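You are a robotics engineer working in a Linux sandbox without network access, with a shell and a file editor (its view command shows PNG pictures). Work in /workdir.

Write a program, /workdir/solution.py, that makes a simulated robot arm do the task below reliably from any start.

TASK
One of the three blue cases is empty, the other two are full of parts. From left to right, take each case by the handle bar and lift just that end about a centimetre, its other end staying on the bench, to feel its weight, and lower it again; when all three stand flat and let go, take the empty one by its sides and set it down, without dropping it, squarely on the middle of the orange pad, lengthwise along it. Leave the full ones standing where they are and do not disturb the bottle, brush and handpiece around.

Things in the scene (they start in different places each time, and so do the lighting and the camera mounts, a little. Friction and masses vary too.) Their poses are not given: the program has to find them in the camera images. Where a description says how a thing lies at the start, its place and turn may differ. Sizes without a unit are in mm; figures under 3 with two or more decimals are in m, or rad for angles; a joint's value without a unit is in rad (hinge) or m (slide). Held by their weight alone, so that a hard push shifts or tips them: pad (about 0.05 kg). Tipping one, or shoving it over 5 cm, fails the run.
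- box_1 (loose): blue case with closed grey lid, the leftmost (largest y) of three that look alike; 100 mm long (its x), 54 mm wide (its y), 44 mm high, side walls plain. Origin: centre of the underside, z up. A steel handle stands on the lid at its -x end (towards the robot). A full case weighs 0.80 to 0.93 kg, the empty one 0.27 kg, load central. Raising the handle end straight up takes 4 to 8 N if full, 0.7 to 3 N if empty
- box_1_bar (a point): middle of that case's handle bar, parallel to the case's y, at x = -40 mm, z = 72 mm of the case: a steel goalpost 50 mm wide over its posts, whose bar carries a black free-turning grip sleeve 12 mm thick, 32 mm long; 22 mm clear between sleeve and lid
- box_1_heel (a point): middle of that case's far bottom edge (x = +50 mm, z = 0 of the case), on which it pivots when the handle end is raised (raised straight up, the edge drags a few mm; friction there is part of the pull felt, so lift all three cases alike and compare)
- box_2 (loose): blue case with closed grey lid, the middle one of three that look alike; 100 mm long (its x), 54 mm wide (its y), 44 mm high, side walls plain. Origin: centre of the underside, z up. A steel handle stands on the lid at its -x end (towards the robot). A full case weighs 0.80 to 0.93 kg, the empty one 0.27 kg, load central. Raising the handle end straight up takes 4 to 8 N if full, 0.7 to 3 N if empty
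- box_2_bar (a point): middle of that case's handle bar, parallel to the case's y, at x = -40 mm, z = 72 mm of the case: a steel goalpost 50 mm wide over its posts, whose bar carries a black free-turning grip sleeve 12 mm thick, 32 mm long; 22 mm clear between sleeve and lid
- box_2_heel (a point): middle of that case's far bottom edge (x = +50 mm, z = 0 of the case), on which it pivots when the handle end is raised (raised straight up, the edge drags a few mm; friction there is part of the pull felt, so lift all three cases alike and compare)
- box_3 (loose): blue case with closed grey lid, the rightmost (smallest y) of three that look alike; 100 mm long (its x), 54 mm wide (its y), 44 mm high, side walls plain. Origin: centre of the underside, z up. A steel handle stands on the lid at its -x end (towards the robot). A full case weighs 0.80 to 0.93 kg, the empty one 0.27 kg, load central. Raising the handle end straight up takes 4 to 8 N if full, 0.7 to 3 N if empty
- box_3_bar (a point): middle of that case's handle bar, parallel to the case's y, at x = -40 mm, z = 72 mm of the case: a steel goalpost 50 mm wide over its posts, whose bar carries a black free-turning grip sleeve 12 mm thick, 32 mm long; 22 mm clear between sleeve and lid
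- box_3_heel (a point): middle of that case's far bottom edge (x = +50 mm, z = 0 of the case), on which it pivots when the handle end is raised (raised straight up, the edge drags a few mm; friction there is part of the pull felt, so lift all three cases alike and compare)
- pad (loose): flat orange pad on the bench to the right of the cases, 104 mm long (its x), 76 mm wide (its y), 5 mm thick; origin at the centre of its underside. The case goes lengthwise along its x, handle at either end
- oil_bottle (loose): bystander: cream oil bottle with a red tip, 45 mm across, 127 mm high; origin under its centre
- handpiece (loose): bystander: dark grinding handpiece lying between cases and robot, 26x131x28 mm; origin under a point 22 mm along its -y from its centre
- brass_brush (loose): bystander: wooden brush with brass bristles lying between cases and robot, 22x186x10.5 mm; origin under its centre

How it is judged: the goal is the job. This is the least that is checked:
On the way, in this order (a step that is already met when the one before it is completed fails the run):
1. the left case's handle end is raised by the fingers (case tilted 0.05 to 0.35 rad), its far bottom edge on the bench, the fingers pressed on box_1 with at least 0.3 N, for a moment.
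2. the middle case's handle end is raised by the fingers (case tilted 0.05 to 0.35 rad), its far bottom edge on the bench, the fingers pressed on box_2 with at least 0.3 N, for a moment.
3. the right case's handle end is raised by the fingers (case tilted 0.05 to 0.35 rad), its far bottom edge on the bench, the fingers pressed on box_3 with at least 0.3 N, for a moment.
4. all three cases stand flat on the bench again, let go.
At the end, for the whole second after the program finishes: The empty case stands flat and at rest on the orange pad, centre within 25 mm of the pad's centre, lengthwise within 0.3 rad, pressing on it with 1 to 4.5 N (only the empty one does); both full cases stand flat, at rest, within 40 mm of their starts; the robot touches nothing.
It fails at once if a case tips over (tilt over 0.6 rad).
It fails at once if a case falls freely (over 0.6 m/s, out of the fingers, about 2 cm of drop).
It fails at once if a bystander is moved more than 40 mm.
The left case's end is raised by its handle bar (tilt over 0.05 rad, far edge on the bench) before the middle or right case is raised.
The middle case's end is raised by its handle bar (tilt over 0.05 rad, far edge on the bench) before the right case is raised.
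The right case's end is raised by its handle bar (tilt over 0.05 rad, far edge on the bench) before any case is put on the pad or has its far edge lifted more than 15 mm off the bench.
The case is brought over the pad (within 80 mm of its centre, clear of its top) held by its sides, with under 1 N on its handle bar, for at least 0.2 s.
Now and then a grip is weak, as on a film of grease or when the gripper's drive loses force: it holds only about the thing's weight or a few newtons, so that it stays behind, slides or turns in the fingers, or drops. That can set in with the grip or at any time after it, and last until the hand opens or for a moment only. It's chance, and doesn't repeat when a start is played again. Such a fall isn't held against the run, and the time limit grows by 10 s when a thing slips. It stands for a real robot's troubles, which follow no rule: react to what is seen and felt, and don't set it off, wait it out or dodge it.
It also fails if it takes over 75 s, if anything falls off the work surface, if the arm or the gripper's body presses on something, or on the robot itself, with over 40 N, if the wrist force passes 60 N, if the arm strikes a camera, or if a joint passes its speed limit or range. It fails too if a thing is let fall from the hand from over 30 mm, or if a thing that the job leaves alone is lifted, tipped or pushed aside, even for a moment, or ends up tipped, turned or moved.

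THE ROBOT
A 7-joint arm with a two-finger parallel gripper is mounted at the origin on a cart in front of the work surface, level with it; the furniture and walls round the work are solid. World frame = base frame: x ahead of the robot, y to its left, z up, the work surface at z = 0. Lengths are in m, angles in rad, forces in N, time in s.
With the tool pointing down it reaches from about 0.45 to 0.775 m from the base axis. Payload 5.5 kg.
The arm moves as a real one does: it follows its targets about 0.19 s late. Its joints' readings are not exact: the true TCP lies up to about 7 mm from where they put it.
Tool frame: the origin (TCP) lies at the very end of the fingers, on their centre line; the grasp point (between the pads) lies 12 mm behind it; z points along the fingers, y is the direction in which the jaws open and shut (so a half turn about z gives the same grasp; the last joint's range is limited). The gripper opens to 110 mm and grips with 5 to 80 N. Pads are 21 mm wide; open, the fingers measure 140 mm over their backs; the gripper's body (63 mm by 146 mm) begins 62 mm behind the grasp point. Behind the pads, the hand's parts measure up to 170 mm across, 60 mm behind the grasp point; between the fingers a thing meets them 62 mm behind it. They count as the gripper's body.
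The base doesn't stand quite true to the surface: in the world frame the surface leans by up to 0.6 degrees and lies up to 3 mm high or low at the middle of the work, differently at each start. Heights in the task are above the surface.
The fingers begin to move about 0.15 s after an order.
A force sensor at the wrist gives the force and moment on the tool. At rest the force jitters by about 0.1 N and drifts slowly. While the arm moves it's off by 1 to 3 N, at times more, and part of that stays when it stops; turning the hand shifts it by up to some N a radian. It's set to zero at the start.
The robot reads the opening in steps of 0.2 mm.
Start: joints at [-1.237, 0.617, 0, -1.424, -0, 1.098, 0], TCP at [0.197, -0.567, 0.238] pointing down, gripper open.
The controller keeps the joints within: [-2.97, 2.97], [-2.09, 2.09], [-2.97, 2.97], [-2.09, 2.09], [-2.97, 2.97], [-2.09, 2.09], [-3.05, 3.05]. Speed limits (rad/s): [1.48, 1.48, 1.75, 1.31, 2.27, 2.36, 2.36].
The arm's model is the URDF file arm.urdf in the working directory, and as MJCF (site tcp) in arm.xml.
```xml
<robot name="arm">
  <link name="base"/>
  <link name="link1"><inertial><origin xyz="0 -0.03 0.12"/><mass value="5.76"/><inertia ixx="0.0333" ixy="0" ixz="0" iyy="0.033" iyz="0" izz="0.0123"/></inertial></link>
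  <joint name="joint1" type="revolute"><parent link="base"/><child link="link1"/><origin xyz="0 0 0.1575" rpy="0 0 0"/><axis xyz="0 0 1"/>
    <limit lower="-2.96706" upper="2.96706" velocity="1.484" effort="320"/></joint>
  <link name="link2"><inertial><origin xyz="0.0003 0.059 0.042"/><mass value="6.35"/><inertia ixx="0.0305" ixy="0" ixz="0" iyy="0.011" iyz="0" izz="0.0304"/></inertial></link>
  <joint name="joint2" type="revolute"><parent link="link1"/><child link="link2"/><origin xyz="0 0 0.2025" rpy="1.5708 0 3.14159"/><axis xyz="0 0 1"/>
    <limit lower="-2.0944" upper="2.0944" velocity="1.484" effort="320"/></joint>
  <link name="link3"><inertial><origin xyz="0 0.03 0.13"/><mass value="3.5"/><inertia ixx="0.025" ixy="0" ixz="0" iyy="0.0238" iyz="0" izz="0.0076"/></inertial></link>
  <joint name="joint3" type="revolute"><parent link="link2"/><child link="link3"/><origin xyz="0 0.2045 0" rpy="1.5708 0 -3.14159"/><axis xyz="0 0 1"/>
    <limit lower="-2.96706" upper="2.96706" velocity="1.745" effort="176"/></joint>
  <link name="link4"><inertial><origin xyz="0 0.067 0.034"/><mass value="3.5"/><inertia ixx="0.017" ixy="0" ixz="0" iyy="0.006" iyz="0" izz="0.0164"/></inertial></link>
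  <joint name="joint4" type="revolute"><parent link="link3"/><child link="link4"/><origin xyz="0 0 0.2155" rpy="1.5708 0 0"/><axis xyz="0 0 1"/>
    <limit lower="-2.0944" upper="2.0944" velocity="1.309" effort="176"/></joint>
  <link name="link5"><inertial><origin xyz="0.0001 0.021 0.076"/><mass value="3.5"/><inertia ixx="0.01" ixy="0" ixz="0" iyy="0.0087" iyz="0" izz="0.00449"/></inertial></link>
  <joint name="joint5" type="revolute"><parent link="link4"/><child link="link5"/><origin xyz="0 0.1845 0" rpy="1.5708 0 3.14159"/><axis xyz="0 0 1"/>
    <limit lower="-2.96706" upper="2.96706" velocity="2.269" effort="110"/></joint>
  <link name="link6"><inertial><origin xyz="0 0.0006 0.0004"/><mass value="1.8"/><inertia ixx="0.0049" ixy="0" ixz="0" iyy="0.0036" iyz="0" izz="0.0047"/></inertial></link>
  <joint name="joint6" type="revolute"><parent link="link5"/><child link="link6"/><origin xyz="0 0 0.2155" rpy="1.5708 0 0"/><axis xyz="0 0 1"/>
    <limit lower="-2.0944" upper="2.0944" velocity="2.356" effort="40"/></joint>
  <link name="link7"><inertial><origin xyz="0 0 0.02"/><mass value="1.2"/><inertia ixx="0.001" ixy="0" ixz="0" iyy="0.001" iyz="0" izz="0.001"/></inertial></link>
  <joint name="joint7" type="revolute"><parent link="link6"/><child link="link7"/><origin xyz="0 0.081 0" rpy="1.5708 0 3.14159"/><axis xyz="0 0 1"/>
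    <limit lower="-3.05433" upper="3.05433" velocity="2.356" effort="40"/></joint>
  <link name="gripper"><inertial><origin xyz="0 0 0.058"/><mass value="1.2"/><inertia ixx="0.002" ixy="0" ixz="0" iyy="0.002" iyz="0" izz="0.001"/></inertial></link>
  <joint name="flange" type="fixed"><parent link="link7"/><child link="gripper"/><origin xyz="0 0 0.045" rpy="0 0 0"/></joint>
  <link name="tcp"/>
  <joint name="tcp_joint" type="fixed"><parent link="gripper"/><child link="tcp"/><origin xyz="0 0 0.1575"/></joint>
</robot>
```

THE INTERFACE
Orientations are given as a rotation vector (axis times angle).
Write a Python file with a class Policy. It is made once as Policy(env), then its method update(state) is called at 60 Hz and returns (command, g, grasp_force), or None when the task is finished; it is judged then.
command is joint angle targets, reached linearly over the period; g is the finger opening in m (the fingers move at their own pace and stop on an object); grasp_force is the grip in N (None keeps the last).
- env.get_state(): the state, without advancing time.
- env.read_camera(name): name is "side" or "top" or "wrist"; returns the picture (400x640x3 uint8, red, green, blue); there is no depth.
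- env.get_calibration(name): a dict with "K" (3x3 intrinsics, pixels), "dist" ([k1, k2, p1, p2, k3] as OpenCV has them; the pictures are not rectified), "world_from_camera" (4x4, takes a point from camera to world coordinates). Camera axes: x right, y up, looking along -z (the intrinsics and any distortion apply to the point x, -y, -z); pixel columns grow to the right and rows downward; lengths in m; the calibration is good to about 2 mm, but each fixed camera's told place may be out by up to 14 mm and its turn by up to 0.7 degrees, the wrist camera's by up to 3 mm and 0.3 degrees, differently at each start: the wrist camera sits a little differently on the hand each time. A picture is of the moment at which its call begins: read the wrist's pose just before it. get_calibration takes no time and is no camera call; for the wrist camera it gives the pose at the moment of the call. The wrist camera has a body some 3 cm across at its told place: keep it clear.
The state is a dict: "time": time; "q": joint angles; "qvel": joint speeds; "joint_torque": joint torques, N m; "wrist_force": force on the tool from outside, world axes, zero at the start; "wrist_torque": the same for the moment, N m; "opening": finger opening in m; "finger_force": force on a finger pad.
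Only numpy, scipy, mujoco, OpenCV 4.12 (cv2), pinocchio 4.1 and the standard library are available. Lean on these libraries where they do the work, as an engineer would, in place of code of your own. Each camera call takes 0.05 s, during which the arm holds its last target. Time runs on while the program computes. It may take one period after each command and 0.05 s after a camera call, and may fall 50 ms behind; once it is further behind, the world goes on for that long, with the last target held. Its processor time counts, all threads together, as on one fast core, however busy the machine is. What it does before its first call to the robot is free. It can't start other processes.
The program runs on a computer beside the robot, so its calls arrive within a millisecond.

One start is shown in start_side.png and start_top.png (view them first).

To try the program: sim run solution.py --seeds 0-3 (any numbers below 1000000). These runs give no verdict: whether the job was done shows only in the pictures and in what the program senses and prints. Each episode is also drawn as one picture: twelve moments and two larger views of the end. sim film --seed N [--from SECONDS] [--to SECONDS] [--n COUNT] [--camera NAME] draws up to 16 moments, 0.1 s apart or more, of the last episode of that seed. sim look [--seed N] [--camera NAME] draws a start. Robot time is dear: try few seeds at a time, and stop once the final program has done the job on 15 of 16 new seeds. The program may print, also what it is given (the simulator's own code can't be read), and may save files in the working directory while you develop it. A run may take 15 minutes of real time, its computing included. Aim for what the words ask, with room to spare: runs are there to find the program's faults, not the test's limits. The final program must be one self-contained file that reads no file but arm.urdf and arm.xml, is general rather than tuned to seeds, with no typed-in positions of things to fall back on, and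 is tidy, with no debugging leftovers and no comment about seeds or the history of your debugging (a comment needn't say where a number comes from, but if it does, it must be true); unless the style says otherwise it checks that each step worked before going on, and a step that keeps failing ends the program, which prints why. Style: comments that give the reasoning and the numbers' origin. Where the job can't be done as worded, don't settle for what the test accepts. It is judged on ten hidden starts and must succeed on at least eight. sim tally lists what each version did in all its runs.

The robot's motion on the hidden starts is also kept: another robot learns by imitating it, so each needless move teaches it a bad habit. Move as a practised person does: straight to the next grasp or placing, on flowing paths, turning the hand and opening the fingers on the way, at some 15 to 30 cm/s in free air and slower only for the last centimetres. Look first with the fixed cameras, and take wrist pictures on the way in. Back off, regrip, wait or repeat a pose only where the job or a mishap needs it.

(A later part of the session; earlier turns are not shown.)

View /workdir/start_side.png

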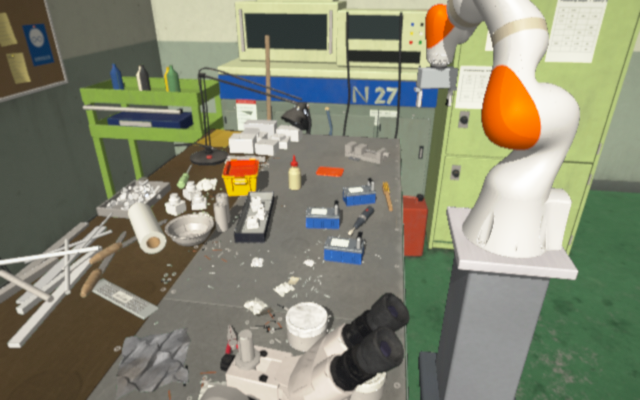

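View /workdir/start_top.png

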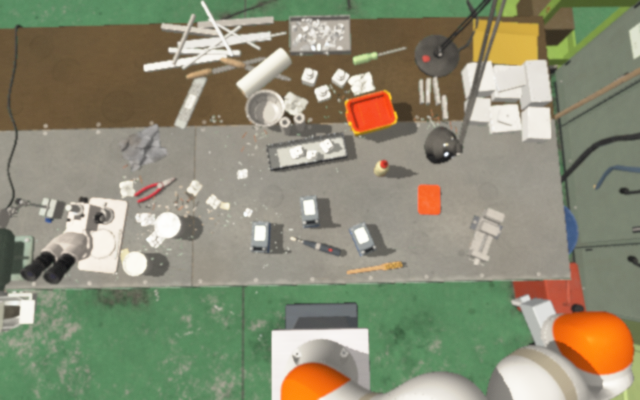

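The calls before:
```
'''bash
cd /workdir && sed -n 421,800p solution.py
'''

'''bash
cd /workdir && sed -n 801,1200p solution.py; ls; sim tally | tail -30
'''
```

```text
        self.data = mujoco.MjData(self.model)
        self.site = self.model.site("tcp").id
        self.q, self.swivel = np.array(q), q[2]

    def tool(self, q):
        self.data.qpos[:] = q
        mujoco.mj_kinematics(self.model, self.data)
        T = np.eye(4)
        T[:3, :3] = self.data.site_xmat[self.site].reshape(3, 3)
        T[:3, 3] = self.data.site_xpos[self.site]
        return T

    def follow(self, place, goal):
        """The next joint targets for the hand at place, on its way to goal."""
        # Joint 7 stops short of half a turn. By the model, each radian of swivel gives it at
        # least 0.55 rad more, so the elbow eases over ahead of a goal that needs this.
        turn, q = wrist_turn(goal), self.q.copy()
        self.swivel += (-np.sign(turn) * max(abs(turn) - 2.95, 0) / 0.55 - self.swivel) * PERIOD / 0.22
        q[2] += (self.swivel - q[2]) * PERIOD / 0.22
        target, jacobian = frame(np.r_[place, 0]) @ TOOL_FROM_HAND, np.zeros((6, 7))
        for _ in range(2):  # Newton steps; the last targets are a close start
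            T = self.tool(q)
            mujoco.mj_comPos(self.model, self.data)
            mujoco.mj_jacSite(self.model, self.data, jacobian[:3], jacobian[3:], self.site)
            twist = Rotation.from_matrix(target[:3, :3] @ T[:3, :3].T).as_rotvec()
            error = np.r_[target[:3, 3] - T[:3, 3], twist]
            q[self.SOLVED] += np.linalg.lstsq(jacobian[:, self.SOLVED], error, rcond=1e-3)[0]
        step = 0.92 * JOINT_SPEED_LIMITS * PERIOD
        low, high = self.model.jnt_range.T
        self.q = np.clip(np.clip(q, self.q - step, self.q + step), low + 0.015, high - 0.015)
        return self.q


class Stroke:
    """A change of place from rest to rest: cosine speed ramps either side of a steady stretch.

    bow is the sideways offset half way; turn is how far joint 7 moves, if not as far as the yaw.
    """

    def __init__(self, change, start, speed=SPEED, bow=(0, 0, 0), turn=None):
        self.change, self.start, self.bow = np.asarray(change, float), start, np.r_[bow, 0, 0]
        # The length of a shallow parabola, or the turn's equivalent if that takes longer.
        length = max(np.hypot(np.linalg.norm(self.change[:3]), 2.3 * np.linalg.norm(bow)),
                     abs(self.change[3] if turn is None else turn) * speed / TURN_SPEED)
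        self.ramp = np.clip(np.sqrt(np.pi * length / (2 * ACCELERATION)), 0.15, 0.35)
        self.duration = self.ramp + max(length / speed, self.ramp)

    @property
    def end(self):
        return self.start + self.duration

    def run_up(self, t):
        """Distance covered t seconds into a ramp up to unit speed."""
        inside = np.clip(t, 0, self.ramp)
        return (inside / 2 - self.ramp / (2 * np.pi) * np.sin(np.pi * inside / self.ramp)
                + np.maximum(t - self.ramp, 0))

    def at(self, time):
        t, steady = np.asarray(time)[..., None] - self.start, self.duration - self.ramp
        done = (self.run_up(t) - self.run_up(t - steady)) / steady
        return done * self.change + 4 * done * (1 - done) * self.bow


class Path:
    """The hand's target as a sum of overlapping strokes, which rounds corners and lets a
    correction be added on the move. Its clock stops while the target is held for a picture."""

    def __init__(self, place):
        self.origin, self.strokes, self.clock = np.array(place, float), [], 0.0

    @property
    def goal(self):
        return self.origin + sum(stroke.change for stroke in self.strokes)

    @property
    def end(self):
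        return max([stroke.end for stroke in self.strokes], default=self.clock)

    @property
    def velocity(self):
        return (self.at(self.clock) - self.at(self.clock - PERIOD)) / PERIOD

    def at(self, time):
        return self.origin + sum(stroke.at(time) for stroke in self.strokes)

    def advance(self):
        self.origin = self.origin + sum(s.change for s in self.strokes if s.end <= self.clock)
        self.strokes = [s for s in self.strokes if s.end > self.clock]
        self.clock += PERIOD
        return self.at(self.clock) + LEAD * self.velocity

    def add(self, change, start=0.0, **style):
        """Add a stroke that begins at start, or now if that is past."""
        self.strokes.append(Stroke(change, max(start, self.clock), **style))
        return self.strokes[-1]

    def level_to(self, z, start=0.0, **style):
        return self.add([0, 0, z - self.goal[2], 0, 0], start, **style)

    def line_up(self, place):
        """A small correction of everything but height."""
        return self.add((place - self.goal) * [1, 1, 0, 1, 1], speed=0.12)

    def cross_to(self, place, z, start=0.0, bow=0.0):
        """Head for height z over place, bowed away from the base by bow, or more if reach demands."""
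        place = np.r_[place[:2], z, place[3:]]
        here, change = self.goal, place - self.goal
        outward = np.array([change[1], -change[0], 0]) / max(np.hypot(*change[:2]), 1e-6)
        outward *= np.sign(outward @ here[:3])
        u = np.linspace(0, 1, 21)[:, None]
        nearest = min(NEAREST_REACH, np.hypot(*here[:2]), np.hypot(*place[:2])) - 0.003
        for bow in np.arange(bow, 0.3, 0.005):
            x, y, _ = (here[:3] + u * change[:3] + 4 * u * (1 - u) * bow * outward).T
            if np.hypot(x, y).min() > nearest:
                break
        # With the hand leaning, joint 7 has to run faster than the yaw over part of a turn.
        turn = (wrist_turn(place) - wrist_turn(here)) * (1 + 1.3 * min(abs(here[4]), abs(place[4])))
        return self.add(change, start, bow=bow * outward, turn=turn)

    def brake(self):
        """Give up the strokes and slow to rest: the second half of a stroke at the present speed."""
        coast = Stroke(self.velocity * 0.2, self.clock - 0.2)
        coast.ramp, coast.duration = 0.2, 0.4
        self.origin, self.strokes = self.at(self.clock) - coast.change / 2, [coast]

    def stop_at(self, z):
        """Give up the strokes at once, at height z: for when the hand has met something."""
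        self.origin, self.strokes = self.at(self.clock), []
        self.origin[2] = z


class Route(NamedTuple):
    """One way to carry the case: up, across and down, with the corners rounded."""

    half_turn: bool  # puts the handle at the pad's far end, and the camera on the robot's side
    height: float
    bow: float
    wait: float  # share of the rise that is over before the crossing begins
    glide: float  # seconds before arriving at which a high route starts to sink to the lowest

    HEIGHTS = (0.045, 0.105, 0.15)  # 2 cm or so over the handpiece, the cases and the bottle

    def set_off(self, path, goal):
        """Add all but the last descent to path. Returns the time at which that should start."""
        floor = max(path.goal[2], goal[2])
        rise = path.level_to(floor + self.height)
        cross = path.cross_to(goal, floor + self.height, rise.start + self.wait * rise.duration, self.bow)
        down = max(cross.end - 0.5 * (1 - self.wait), rise.end)
        if self.glide:
            sink = path.level_to(floor + self.HEIGHTS[0], max(cross.end - self.glide, rise.end), speed=0.13)
            down = max(down, sink.end - sink.ramp)
        return down


ROUTES = [Route(*style) for style in itertools.product((False, True), Route.HEIGHTS, (0, -0.05, 0.05),
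                                                       (0.35, 0.7), (0.9, 0))
          if style[1] > Route.HEIGHTS[0] or not style[4]]


class Clearance:
    """Distances, by MuJoCo, from the hand (and the case in it) to the tall things on the bench."""

    MARGIN = 0.022  # wanted; covers the centimetre or so to which bottle and lamp are known

    def __init__(self, cases, bottle, lamp, opening, held=None):
        def geom(kind, pos, size, angles=(0, 0, 0)):
            pos, size, angles = (" ".join(map(str, numbers)) for numbers in (pos, size, angles))
            return f'<geom type="{kind}" pos="{pos}" size="{size}" euler="{angles}"/>'

        def case(pose):  # its body, and a slab for the handle
            return (geom("box", apply(frame(pose), CASE[2] / 2 * Z), CASE / 2, pose[3:])
                    + geom("box", apply(frame(pose), BAR - 0.011 * Z), (0.007, 0.025, 0.018), pose[3:]))

        things = "".join(map(case, cases))
        if bottle is not None:  # in the pictures it is full width to 0.7 of its height, then a cap
            things += geom("cylinder", bottle, (BOTTLE_RADIUS, 0.7 * BOTTLE_HEIGHT))
            things += geom("cylinder", bottle, (0.6 * BOTTLE_RADIUS, BOTTLE_HEIGHT))
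        if lamp is not None:  # a little larger, and taller, as a ball fits the shade only roughly
            things += geom("capsule", lamp, (LAMP_RADIUS + 0.005, 0.015))
        fingers = (FINGER_HALF_WIDTH, opening / 2 + FINGER_THICKNESS, PALM_DEPTH / 2)
        hand = (geom("box", PALM_DEPTH / 2 * Z, fingers)
                + geom("box", (PALM_DEPTH + 0.043) * Z, (*PALM_HALF, 0.043))  # up to the flange
                + geom("sphere", (0.073, 0.018, 0.137), (0.022,))  # the camera, at its told place
                + geom("capsule", 0.26 * Z, (0.06, 0.05))  # the wrist, round joint 6
                + ("" if held is None else case(held)))
        self.model = mujoco.MjModel.from_xml_string(
            f'<mujoco><compiler angle="radian" eulerseq="zyx"/>'
            f'<worldbody>{things}<body><freejoint/>{hand}</body></worldbody></mujoco>')
        self.data = mujoco.MjData(self.model)
        self.pairs = np.argwhere(self.model.geom_bodyid[:, None] < self.model.geom_bodyid)

    def at(self, place):
        """The least distance with the hand at place, MARGIN at most."""
        # For boxes with parallel faces MuJoCo now and then answers exactly 0; a nudge cures that.
        for nudge in (0, 1e-4, -1e-4, 2e-4, -2e-4):
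            self.data.qpos[:3] = place[:3] + nudge
            mujoco.mju_euler2Quat(self.data.qpos[3:], np.r_[place[3:], 0] + nudge, "zyx")
            mujoco.mj_kinematics(self.model, self.data)
            a, b = self.data.geom_xpos[self.pairs.T]
            near = np.linalg.norm(a - b, axis=1) < self.model.geom_rbound[self.pairs].sum(1) + self.MARGIN
            distance = min([mujoco.mj_geomDistance(self.model, self.data, i, j, self.MARGIN, None)
                            for i, j in self.pairs[near]], default=self.MARGIN)
            if distance != 0:
                break
        return distance


# -------------------------------------------------------------------------------- task

HOVER = 0.112  # TCP over the bench between cases: 3 cm clear of the handles, label in full view
LOOKOUT = 0.18  # TCP height for a wider view
RETREAT = 0.09  # TCP over the pad at the end: just above the handle
SIDE_GRIP_HEIGHT = 0.029  # grasp point: pads on the walls above the load, palm 1 cm over the handles
BAR_OPENING, SIDE_OPENING = 0.040, 0.072
# Holds several times a full case's 8 N pull, yet slides before a jam can reach the 60 N limit.
GRIP_FORCE = 15.0
TILT = 0.117  # raises the bar, 90 mm from the heel and 72 mm above it, by 10 mm
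ATTEMPTS = 4

# How far a guessed pose may be out (x, y, z, yaw, pitch, roll), and the share of edge points
# that must then agree with the picture.
STANDING = np.array([0.005, 0.005, 0.008, 0.08, 0.008, 0.008])
HANDLED = np.array([0.005, 0.005, 0.005, 0.05, 0.08, 0.03])
FALLEN = np.array([0.008, 0.008, 0.015, 0.10, 0.10, 0.10])
GOOD_FIT = 0.65


class Dropped(Exception):
    """The case has left the fingers."""


def fit_case(shot, guesses, sigma=HANDLED, base=np.eye(4)):
    """A case's pose from the guess that leads to the best fit, or None if none fits well."""
    best, most = None, GOOD_FIT
    for guess in guesses:
        pose, share = fit_edges(shot, case_edges, guess, sigma, base=base)
        if share > most:
            best, most = pose, share
        if most > 0.92:  # no other guess could do much better
            break
    return best


def level(pose):
    return np.r_[pose[:4], 0, 0]


def tilted(case, tilt):
    """The transform of a standing case once it has pivoted on its heel."""
    return frame(level(case)) @ frame([*HEEL, 0, tilt, 0]) @ frame([*-HEEL, 0, 0, 0])


def bar_place(case, tilt=0.0):
    """The hand on the bar, jaws along the case, camera to the right; 2 mm deep, in case it slips."""
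    return place_at(apply(tilted(case, tilt), BAR) - 0.002 * Z, case[3] - np.pi / 2)


def gripped_point(held):
    """The point of the case that lies between the pads, from the case's pose in the hand."""
    return apply(np.linalg.inv(frame(held)), GRASP_DEPTH * Z)


class SideGrip(NamedTuple):
    """A grip across the case, with the camera over the end that has no handle."""

    lean: float  # towards that end (the handle is in the way of the other); keeps off the lamp
    shift: float  # along the case, from its middle
    opening: float  # on the way down

    def place(self, case):
        return place_at(apply(frame(case), np.array([self.shift, 0, SIDE_GRIP_HEIGHT])), case[3], self.lean)

    @property
    def half_turns(self):
        """A lean helps only if it is towards the robot at the pad, which takes the half turn."""
        return (True,) if self.lean else (False, True)

    @property
    def held(self):
        """The case's pose in the hand."""
        return pose_of(np.linalg.inv(frame(np.r_[self.place(np.zeros(6)), 0])))

    def standing_place(self, target, held):
        """The hand's place that stands the case, really held at the pose held, on the pose target.

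        A case that hangs askew levels itself about the grasp point as it is set down.
        """
        return place_at(apply(frame(level(target)), gripped_point(held)), target[3], self.lean)


# Plainest first. A shifted grip is the last resort: the case would turn in it if it were weak.
SIDE_GRIPS = [SideGrip(lean, shift, opening)
              for lean, shift in [(0, 0), (0, 0.012), (0, -0.012), (0.2, 0), (0.3, 0.005), (0.3, 0.02),
                                  (0.42, 0.02), (0, 0.024), (0, -0.024)]
              for opening in (SIDE_OPENING, 0.064)]


class Policy:
    """Runs job(), a generator that yields once per control period."""

    def __init__(self, env):
        self.env, self.state = env, env.get_state()
        self.arm = Arm(self.state["q"])
        self.path = Path(pose_of(self.hand())[:5])
        self.opening, self.force = self.state["opening"], GRIP_FORCE
        self.mount_error = np.zeros(3)  # of the wrist camera's told place, in the tool frame
        self.forces = deque(maxlen=18)  # the last 0.3 s of wrist force
        self.cases = self.pad = self.bottle = self.lamp = None
        self.rough = []  # those of them whose place so far rests on the top camera
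        self.steps = self.job()

    def update(self, state):
        self.state = state
        self.forces.append(state["wrist_force"])
        try:
            next(self.steps)
        except StopIteration:
            return None
        except Failure as failure:
            self.say(f"Giving up: {failure}.")
            return None
        return self.arm.follow(self.path.advance(), self.path.goal), self.opening, self.force

    def job(self):
        self.survey()
        yield from self.fly_in()
        pulls = [(yield from self.weigh(0))]
        for i in (1, 2):
            yield from self.hop(bar_place(self.cases[i]), self.cases[i][2] + HOVER, BAR_OPENING)
            pulls.append((yield from self.weigh(i)))
        # By the masses given, the pulls should be 1.5 N for the empty case and 4.5 to 5.3 N for
        # a full one. If the lightest two are not well apart, feel both once more.
        if np.diff(np.sort(pulls))[0] < 1.2:
            for i in sorted(np.argsort(pulls)[:2], reverse=True):
                yield from self.hop(bar_place(self.cases[i]), self.cases[i][2] + HOVER, BAR_OPENING)
                pulls[i] = yield from self.weigh(i)
            if np.diff(np.sort(pulls))[0] < 0.6:
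                raise Failure(f"no case is clearly the lightest (pulls {np.round(pulls, 1)} N)")
        empty = int(np.argmin(pulls))
        self.say(f"Pulls {np.round(pulls, 1)} N: case {empty + 1} is the empty one.")
        yield from self.deliver(empty)

    def say(self, text):
        print(f"{self.state['time']:.1f} s: {text}")

    # ---- sensing

    def hand(self):
        return self.arm.tool(self.state["q"]) @ TOOL_FROM_HAND

    def fixed_shot(self, name):
        return Shot(self.env.read_camera(name), self.env.get_calibration(name))

    def wrist_shot(self):
        """A wrist picture with the fingers and the palm masked; self.state is of its moment."""
        self.state, calibration = self.env.get_state(), self.env.get_calibration("wrist")
        hand, soon = self.hand(), self.arm.tool(self.state["q"] + PERIOD * self.state["qvel"])
        # In pictures taken at full speed, edges were smeared over up to 8 pixels.
        speed = np.linalg.norm(soon[:3, 3] - hand[:3, 3]) / PERIOD
        shot = Shot(self.env.read_camera("wrist"), calibration, blur=np.hypot(1, 1.9 * speed / SPEED))
        shot.T[:3, 3] -= (hand @ TOOL_FROM_HAND)[:3, :3] @ self.mount_error
        inner, wide = self.state["opening"] / 2 - 0.002, FINGER_HALF_WIDTH + 0.002
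        for side in (1, -1):
            outer = side * (inner + FINGER_THICKNESS + 0.005)
            shot.hide(apply(hand, corners((-wide, side * inner, -0.002), (wide, outer, PALM_DEPTH))))
        shot.hide(apply(hand, corners((*-PALM_HALF, PALM_DEPTH), (*PALM_HALF, PALM_DEPTH))))
        return shot

    def mean_force(self, seconds):
        count = round(seconds / PERIOD)
        for _ in range(count):
            yield
        return np.mean(list(self.forces)[-count:], axis=0)

    def pushed_up(self, force):
        """Has the hand just met something below? Judged against the upper quartile of the last
        moments, as the reading drifts and dips on braking, and with more margin at speed."""
        upward = np.array(self.forces)[:, 2]
        return upward[-1] - np.percentile(upward, 75) > force + 25 * np.linalg.norm(self.path.velocity[:3])
```

```text
    def survey(self):
        top, side = self.fixed_shot("top"), self.fixed_shot("side")
        self.cases, self.pad = find_cases(top, side), find_pad(top)
        if self.pad is None:
            raise Failure("the top camera shows no orange pad")
        self.bottle, self.lamp = find_bottle(top, side), find_lamp(top, side, self.pad)
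        self.rough = [thing for thing in (*self.cases, self.pad, self.bottle, self.lamp) if thing is not None]

    def correct_map(self, rough, true):
        """The top camera is out by much the same everywhere: move the rest as this thing has moved."""
        if any(thing is rough for thing in self.rough):
            self.rough = [thing for thing in self.rough if thing is not rough]
            for thing in self.rough:
                thing[:3] += true[:3] - rough[:3]

    def calibrate_mount(self, shot):
        """Find the wrist camera's true place on the hand from where it shows the open fingers."""
        tool = self.hand() @ TOOL_FROM_HAND
        shot.hidden[:] = 0
        error, share = fit_edges(shot, lambda eye: finger_edges(self.state["opening"]), np.zeros(6),
                                 np.repeat([0.003, 1e-4], 3), reaches=(12, 5, 3), base=tool)
        if share > 0.8:
            self.mount_error = error[:3]
            shot.T[:3, 3] -= tool[:3, :3] @ self.mount_error

    def look_at_pad(self, shot, sigma):
        """Refine the pad's pose, if the picture shows it well."""
        for guess in (self.pad, find_pad(shot)):
            if guess is not None and np.linalg.norm(guess[:2] - self.pad[:2]) < 0.06:
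                guess = np.r_[guess[:2], self.pad[2], self.pad[3] + wrap(2 * (guess[3] - self.pad[3])) / 2, 0, 0]
                pad, share = fit_edges(shot, pad_edges, guess, sigma)
                if share > 0.85:
                    self.correct_map(self.pad, pad)
                    self.pad = pad
                    return

    def look_for_case(self, shot, i, radius=0.035, spread=0.3, sigma=STANDING):
        """Update case i's pose, sought within radius and spread (yaw) of the last; True if found."""
        last = self.cases[i]
        others = np.array([case[:2] for k, case in enumerate(self.cases) if k != i])

        def guesses():
            yield last
            yaws = last[3] + np.linspace(-spread, spread, 2 * round(spread / 0.1) + 1)
            for _, rough in search_cases(shot, last[:3], (radius, radius), yaws, step=max(0.0015, radius / 50),
                                         gap=0.003, label_contrast=0.3):
                if np.linalg.norm(others - rough[:2], axis=1).min() > 0.025:
                    yield rough
                    if spread > np.pi / 2:  # the label looks the same after a half turn
                        yield np.r_[apply(frame(rough), 2 * LABEL_CENTRE * X), rough[3] + np.pi, 0, 0]

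        pose = fit_case(shot, itertools.islice(guesses(), 7), sigma)
        if pose is not None:
            self.correct_map(last, pose)
            self.cases[i] = pose
        return pose is not None

    # ---- moving

    def run_to(self, time):
        while self.path.clock < time:
            yield

    def wait(self, seconds):
        yield from self.run_to(self.path.clock + seconds)

    def until(self, condition, time):
        """Run until the condition holds (True) or the clock reaches time (False)."""
        while not condition():
            if self.path.clock >= time:
                return False
            yield
        return True

    def fly_in(self):
        """Sweep in towards the left case. The sweep passes over the pad: one picture there
        calibrates the wrist camera and shows by how much the top camera's map is out."""
        def pad_in_view():  # clear of the fingers, and as near the picture's middle as it will get
            camera = self.env.get_calibration("wrist")["world_from_camera"]
            right, up, back = apply(np.linalg.inv(camera), self.pad[:3])
            return -up / back > np.clip(abs(right / back) - 0.3, 0.12, 0.28)

        place = bar_place(self.cases[0])
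        sweep = self.path.cross_to(place, LOOKOUT)
        yield from self.until(pad_in_view, sweep.end - 1)
        shot = self.wrist_shot()
        self.calibrate_mount(shot)
        self.opening = BAR_OPENING
        self.look_at_pad(shot, STANDING)
        self.path.add((bar_place(self.cases[0]) - place) * [1, 1, 0, 0, 0], speed=0.03)
        # The camera trails the hand here, so this case comes out from behind the fingers late:
        # the descent begins before the picture of it.
        self.path.level_to(LOOKOUT - 0.035, sweep.end - 0.35)
        yield from self.run_to(sweep.end - 0.15)

    def hop(self, place, z, opening):
        """Up off the last grasp to height z and over place; returns some 5 cm before arriving."""
        rise = self.path.level_to(z)
        cross = self.path.cross_to(nearest_turn(place, self.path.goal), z, rise.start + 0.15)
        yield from self.wait(0.2)
        self.opening = opening
        yield from self.run_to(max(cross.end - 0.3, rise.end - 0.05))

    def sight(self, i, sigma=STANDING):
        """Locate case i from the end of the approach, or failing that from a halt above it."""
        for radius in (0.035, 0.05, 0.05):
            if self.look_for_case(self.wrist_shot(), i, radius, sigma=sigma):
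                return
            self.path.level_to(self.cases[i][2] + LOOKOUT - 0.03)
            yield from self.run_to(self.path.end + LAG)
        raise Failure(f"the wrist camera does not find case {i + 1}")

    def go_down(self, place):
        """Line up and descend round a thing; returns as the hand arrives."""
        place = nearest_turn(place, self.path.goal)
        line_up = self.path.line_up(place)
        descent = self.path.level_to(place[2], speed=0.22)
        # The fingers must be in line by the time they are down to the handles' height.
        below = BAR[2] + SLEEVE_RADIUS + self.pad[2] - place[2]
        share_above = np.clip(1 + below / min(descent.change[2], -1e-3), 0.3, 0.8)
        descent.start = max(descent.start, line_up.end - share_above * descent.duration)
        yield from self.run_to(descent.end - 0.1)

    def grip(self, width, extra=0.0):
        """Close; True if the fingers press firmly on something of that width, or up to extra more.

        They close slowly over the last millimetres, so as not to knock the case, and touch only
        once the arm is at rest: contacts are so stiff that 0.3 mm more travel makes 30 N.
        """
        self.force, start = GRIP_FORCE, self.path.clock
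        while self.state["finger_force"] < 0.7 * GRIP_FORCE and self.path.clock < start + 0.9:
            self.opening = max(width + 0.006 - 0.06 * (self.path.clock - start), 0)
            yield
        self.opening = 0.0
        return (self.state["finger_force"] > 0.7 * GRIP_FORCE
                and -0.004 < self.state["opening"] - width < 0.004 + extra)

    def release(self, opening):
        self.opening = opening
        if not (yield from self.until(lambda: self.state["opening"] > opening - 0.008, self.path.clock + 1.5)):
            raise Failure("the fingers do not open")

    # ---- weighing

    def swing(self, case, start, end):
        """Move the hand as the bar moves, from one tilt of the case to another."""
        a, middle, b = (bar_place(case, tilt) for tilt in (start, (start + end) / 2, end))
        return self.path.add(b - a, speed=0.04, bow=(middle - (a + b) / 2)[:3])

    def weigh(self, i):
        """Raise and lower case i's handle end, arriving from above. Returns the pull it takes."""
        yield from self.sight(i)
        for _ in range(ATTEMPTS):
            case, tilt = self.cases[i], 0.0
            yield from self.go_down(bar_place(case))
            if (yield from self.grip(2 * SLEEVE_RADIUS)):
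                yield from self.run_to(self.swing(case, 0, TILT).end + 2 * LAG)
                loaded = yield from self.mean_force(0.2)
                tilt = self.seen_tilt(case)
                yield from self.lower_handle(case, tilt)
            yield from self.release(BAR_OPENING)
            unloaded = yield from self.mean_force(0.12)
            seen = self.look_for_case(self.wrist_shot(), i, radius=0.015, spread=0.1)
            if tilt > 0.65 * TILT:
                # Friction at the heel changes the force on the bar but not its moment about the
                # heel, which is the weight's alone. Give that as the upward pull it amounts to.
                raised = tilted(case, tilt)
                lever, axis = raised[:3, :3] @ (BAR - HEEL), raised[:3, 1]
                return np.cross(lever, unloaded - loaded) @ axis / (np.cross(lever, Z) @ axis)
            self.say(f"The handle of case {i + 1} did not come up with the fingers: gripping again.")
            if not seen:
                yield from self.sight(i)
        raise Failure(f"the handle of case {i + 1} could not be raised")

    def seen_tilt(self, case):
        """The tilt a wrist picture shows, as the bar may have slid in the fingers; 0 if none."""
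        pose = fit_case(self.wrist_shot(), [pose_of(tilted(case, t)) for t in (TILT, 0, TILT / 2)])
        return 0.0 if pose is None else pose[4] - case[4]

    def lower_handle(self, case, tilt):
        """Swing down by as much as the case is up; returns when the fingers should be told to open."""
        lowering = self.swing(case, TILT if tilt > 0.75 * TILT else max(tilt, 0), 0)
        # The fingers start 0.15 s after the order, so just after the lagging arm has arrived.
        if (yield from self.until(lambda: self.pushed_up(8), lowering.end - 0.06)):
            self.path.stop_at(self.hand()[2, 3])

    # ---- delivering

    def deliver(self, i):
        """Bring case i to the pad, taking it up anew from wherever a slip leaves it."""
        yield from self.get_above(i, STANDING)
        for _ in range(ATTEMPTS):
            grip = self.choose_side_grip(i)
            self.opening = grip.opening
            route = yield from self.together(self.go_down(grip.place(self.cases[i])), self.plan(i, grip))
            try:
                # A case that has fallen onto something lies rolled, and is wider between the pads.
                if (yield from self.grip(CASE[1], extra=FINGER_PAD_LENGTH * abs(self.cases[i][5]))):
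                    yield from self.while_held(self.carry(i, grip, route))
                yield from self.release(grip.opening)
                standing = fit_case(self.wrist_shot(), [self.cases[i]])
                if standing is None:
                    yield from self.find_again(i)
                else:
                    self.cases[i] = standing
            except Dropped:
                self.say("The case has slipped out of the fingers: looking for it.")
                self.path.brake()
                self.cases[i] = np.r_[self.hand()[:2, 3], self.pad[2], self.path.goal[3], 0, 0]
                yield from self.find_again(i)
            if self.on_pad(self.cases[i]):
                offset, turn = self.pad_misfit(self.cases[i])
                self.say(f"The case stands on the pad, {1000 * offset:.1f} mm and {turn:.2f} rad from true.")
                self.path.level_to(max(self.path.goal[2], self.pad[2] + PAD[2] + RETREAT))
                yield from self.run_to(self.path.end + LAG)
                return
            self.say("Taking the case again.")
        raise Failure("the empty case could not be stood on the pad")

    def get_above(self, i, sigma):
        grip = self.choose_side_grip(i)
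        yield from self.hop(grip.place(self.cases[i]), self.cases[i][2] + HOVER, grip.opening)
        yield from self.sight(i, sigma)

    def pad_misfit(self, case):
        """How far the case is from standing on the pad's middle, and how far turned or tilted."""
        offset = np.linalg.norm(case[:3] - self.pad[:3] - PAD[2] * Z)
        return offset, max(abs(wrap(2 * (case[3] - self.pad[3]))) / 2, *np.abs(case[4:]))

    def on_pad(self, case):
        offset, turn = self.pad_misfit(case)
        return offset < 0.008 and turn < 0.08

    def pad_target(self, half_turn):
        return np.r_[self.pad[:3] + PAD[2] * Z, self.pad[3] + np.pi * half_turn, 0, 0]

    def surroundings(self, i):
        return self.cases[:i] + self.cases[i + 1:], self.bottle, self.lamp

    def choose_side_grip(self, i):
        """The plainest grip that leaves the hand room both round case i and on the pad."""
        rooms = {opening: Clearance(*self.surroundings(i), opening) for opening in {g.opening for g in SIDE_GRIPS}}

        def shortage(grip):  # the cases' places are well known, so 5 mm will do among them
            room = rooms[grip.opening]
            on_pad = max(min(room.at(grip.place(self.pad_target(half_turn) + [0, 0, z, 0, 0, 0]))
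                             for z in (0, RETREAT / 2, RETREAT)) for half_turn in grip.half_turns)
            return max(0.005 - room.at(grip.place(self.cases[i])), 0.010 - on_pad, 0)

        grips = [grip for grip in SIDE_GRIPS if within_reach(grip.place(self.cases[i]))]
        if not grips:
            raise Failure("the empty case is out of reach")
        # If none has all the room wanted, an awkward grip must gain a few millimetres to be worth it.
        return (next((grip for grip in grips if shortage(grip) == 0), None)
                or min(grips, key=lambda grip: shortage(grip) + 0.01 * grip.lean + 0.1 * abs(grip.shift)))

    def plan(self, i, grip):
        """The quickest and lowest route that keeps clear; yields now and then to spread the work."""
        start = nearest_turn(grip.place(self.cases[i]), self.path.goal)
        others, bottle, lamp = self.surroundings(i)
        if Clearance(others, None, None, grip.opening).at(start) < 0:
            raise Failure("the other cases leave the hand no room round the empty one")
        room = Clearance(others, bottle, lamp, CASE[1], grip.held)
        best, least, tightest = None, np.inf, 0.0
        for count, route in enumerate(route for route in ROUTES if route.half_turn in grip.half_turns):
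            path, goal = Path(start), nearest_turn(grip.place(self.pad_target(route.half_turn)), start)
            path.level_to(goal[2], route.set_off(path, goal))
            places = path.at(np.arange(0, path.end, 0.05))
            # In seconds, with charges for height (a fall would be longer), turning and nearness.
            cost = path.end + 6 * places[:, 2].mean() + 0.3 * abs(goal[3] - start[3])
            if cost < least:
                gaps = np.array([room.at(place) for place in places])
                cost += 3 * np.sum((1 - gaps / room.MARGIN) ** 3)
                if cost < least:
                    best, least, tightest = route, cost, gaps.min()
            if count % 3 == 0:
                yield
        if tightest < -0.01:  # palm and lamp are drawn larger than life by at least this much
            raise Failure("there is no way to the pad that keeps the hand clear of the things round it")
        return best

    @staticmethod
    def together(motion, work):
        """Run two generators side by side until both are done; returns work's result."""
        while True:
            next(motion, None)
            try:
                next(work)
            except StopIteration as done:
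                yield
                yield from motion
                return done.value
            yield

    def while_held(self, steps):
        for _ in steps:
            if self.state["opening"] < CASE[1] - 0.008:
                raise Dropped
            yield

    def see_held(self, held, grip):
        """A picture, and the case's pose in the hand: as last held, slid, turned, or squared up."""
        shot, hand = self.wrist_shot(), self.hand()
        pivot, up = GRASP_DEPTH * Z, hand[2, :3]
        guesses = [pose_of(frame([*pivot - slide * up, 0, turn, 0]) @ frame([*-pivot, 0, 0, 0]) @ frame(held))
                   for slide, turn in [(0, 0), (0.008, 0), (0.018, 0), (0.003, 0.2), (0.003, -0.2)]]
        return shot, fit_case(shot, guesses + [grip.held], base=hand)

    def carry(self, i, grip, route):
        """Take the gripped case to the pad and stand it there, or back if it slips at once."""
        def place_on(target):
            return nearest_turn(grip.standing_place(target, held), self.path.goal)

        held = pose_of(np.linalg.inv(self.hand()) @ frame(self.cases[i]))
        down = route.set_off(self.path, place_on(self.pad_target(route.half_turn)))
        yield from self.wait(0.3)
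        _, seen = self.see_held(held, grip)
        # In a sound grip the case seems to move by up to 2 mm and 0.03 rad, which is the fits' error.
        if (seen is None or np.linalg.norm((gripped_point(seen) - gripped_point(held))[::2]) > 0.004
                or abs(seen[4] - held[4]) > 0.1 or self.state["finger_force"] < 0.5 * GRIP_FORCE):
            self.say("The grip is weak: putting the case back.")
            self.path.brake()
            yield from self.run_to(self.path.end + LAG)
            _, seen = self.see_held(held if seen is None else seen, grip)
            held = held if seen is None else seen
            yield from self.set_down(place_on(self.cases[i]), held - grip.held)
            return
        held = seen

        # About 12 cm short of the pad, it shows beside the case: refine both poses once more.
        yield from self.until(lambda: np.linalg.norm(self.hand()[:2, 3] - self.pad[:2]) < 0.125, down)
        shot, seen = self.see_held(held, grip)
        held = held if seen is None else seen
        outline = corners(CASE * [-0.55, -0.58, -0.05], CASE * [0.55, 0.58, 1.05])
        shot.hide(apply(self.hand() @ frame(held), outline))
        self.look_at_pad(shot, STANDING / 2)
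        target = self.pad_target(route.half_turn)
        self.path.line_up(place_on(target))
        # A last look comes 3 cm above the pad, since a case that has slid would land early.
        descent = self.path.level_to(place_on(target)[2] + 0.03, down)
        yield from self.run_to(descent.end - descent.ramp)
        _, seen = self.see_held(held, grip)
        held = held if seen is None else seen
        self.cases[i] = target
        yield from self.set_down(place_on(target), held - grip.held)

    def set_down(self, place, slip):
        """Lower the case to just above place, then creep on until it is felt to stand."""
        hang = np.abs(np.sin(slip[4:])) @ CASE[:2] / 2  # of its lowest corner, if it is askew
        # At 6 mm/s the touch peaks near 10 N. An askew case is pressed on until it has turned flat.
        speed, force = (0.006, 2.5) if hang < 0.004 else (0.015, 10)
        line_up = self.path.line_up(place)
        # The creep begins 3 mm up, the pad's height being seen to about 1.5 mm.
        descent = self.path.level_to(place[2] + hang + 0.003, speed=0.15)
        descent.start += max(line_up.end - descent.end, 0)
        creep = self.path.level_to(place[2] - 0.008, descent.end - 0.15, speed=speed)
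        yield from self.until(lambda: self.pushed_up(force), creep.end)
        self.path.stop_at(self.hand()[2, 3])

    def find_again(self, i):
        """Look all round for the case, which may have bounced and turned, and get above it."""
        self.opening = SIDE_OPENING
        x, y, z = self.cases[i][:3]
        yaw, lean = self.path.goal[3:]
        # First from where the hand stops, then from higher up; the camera sees most on its own
        # side of the hand, so the last look is from further back.
        for height, back in ((None, 0.0), (LOOKOUT, 0.0), (LOOKOUT + 0.08, 0.07)):
            if height is not None:
                rise = self.path.level_to(z + height)
                place = np.array([x - back * np.cos(yaw), y - back * np.sin(yaw), z, yaw, lean])
                self.path.cross_to(place, z + height, rise.end - rise.ramp)
            yield from self.run_to(max(self.path.end, self.path.clock + 0.35) + LAG)  # let it come to rest
            if self.look_for_case(self.wrist_shot(), i, radius=0.13, spread=np.pi, sigma=FALLEN):
                break
        else:
            raise Failure("the empty case is not to be seen standing; it may have tipped over")
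        case = self.cases[i]
        if np.abs(case[4:]).max() > 0.3:
            raise Failure("the empty case leans too steeply to be taken by its sides")
        way = nearest_turn(self.choose_side_grip(i).place(case), self.path.goal) - self.path.goal
        if not self.on_pad(case) and (np.abs(way) > [0.035, 0.035, np.inf, 0.15, 0.05]).any():
            yield from self.get_above(i, FALLEN)
arm.urdf
arm.xml
dev
pics
solution.py
start_side.png
start_top.png
version 1, dev/probe.py: 1 runs, on seeds 0; peak wrist force 0 N, highest fall 0 mm, largest shift of a thing to be left alone 0 mm
version 2, dev/probe2.py: 1 runs, on seeds 0; peak wrist force 4 N, highest fall 0 mm, largest shift of a thing to be left alone 0 mm
version 3, dev/run.py: 1 runs, on seeds 0; peak wrist force 28 N, highest fall 3 mm, largest shift of a thing to be left alone 472 mm
version 4, dev/run.py: 1 runs, on seeds 7; peak wrist force 23 N, highest fall 3 mm, largest shift of a thing to be left alone 779 mm
version 5, dev/run.py: 4 runs, on seeds 103,106,115,139; peak wrist force 13 N, highest fall 4 mm, largest shift of a thing to be left alone 634 mm
version 6, dev/run.py: 6 runs, on seeds 200-205; peak wrist force 14 N, highest fall 4 mm, largest shift of a thing to be left alone 708 mm
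version 7, dev/drop_a.py: 1 runs, on seeds 200; peak wrist force 7 N, highest fall 1 mm, largest shift of a thing to be left alone 255 mm
version 8, dev/drop_b.py: 1 runs, on seeds 205; peak wrist force 6 N, highest fall 71 mm, largest shift of a thing to be left alone 212 mm
version 9, dev/run.py: 3 runs, on seeds 111,116,158; peak wrist force 40 N, highest fall 4 mm, largest shift of a thing to be left alone 537 mm
version 10, dev/run.py: 2 runs, on seeds 111,155; peak wrist force 6 N, highest fall 1 mm, largest shift of a thing to be left alone 559 mm
version 11, dev/drop_b.py: 2 runs, on seeds 106,200; peak wrist force 17 N, highest fall 30 mm, largest shift of a thing to be left alone 251 mm
version 12, dev/drop_b.py: 1 runs, on seeds 106; peak wrist force 11 N, highest fall 24 mm, largest shift of a thing to be left alone 296 mm
The program as it stands hasn't run.
```

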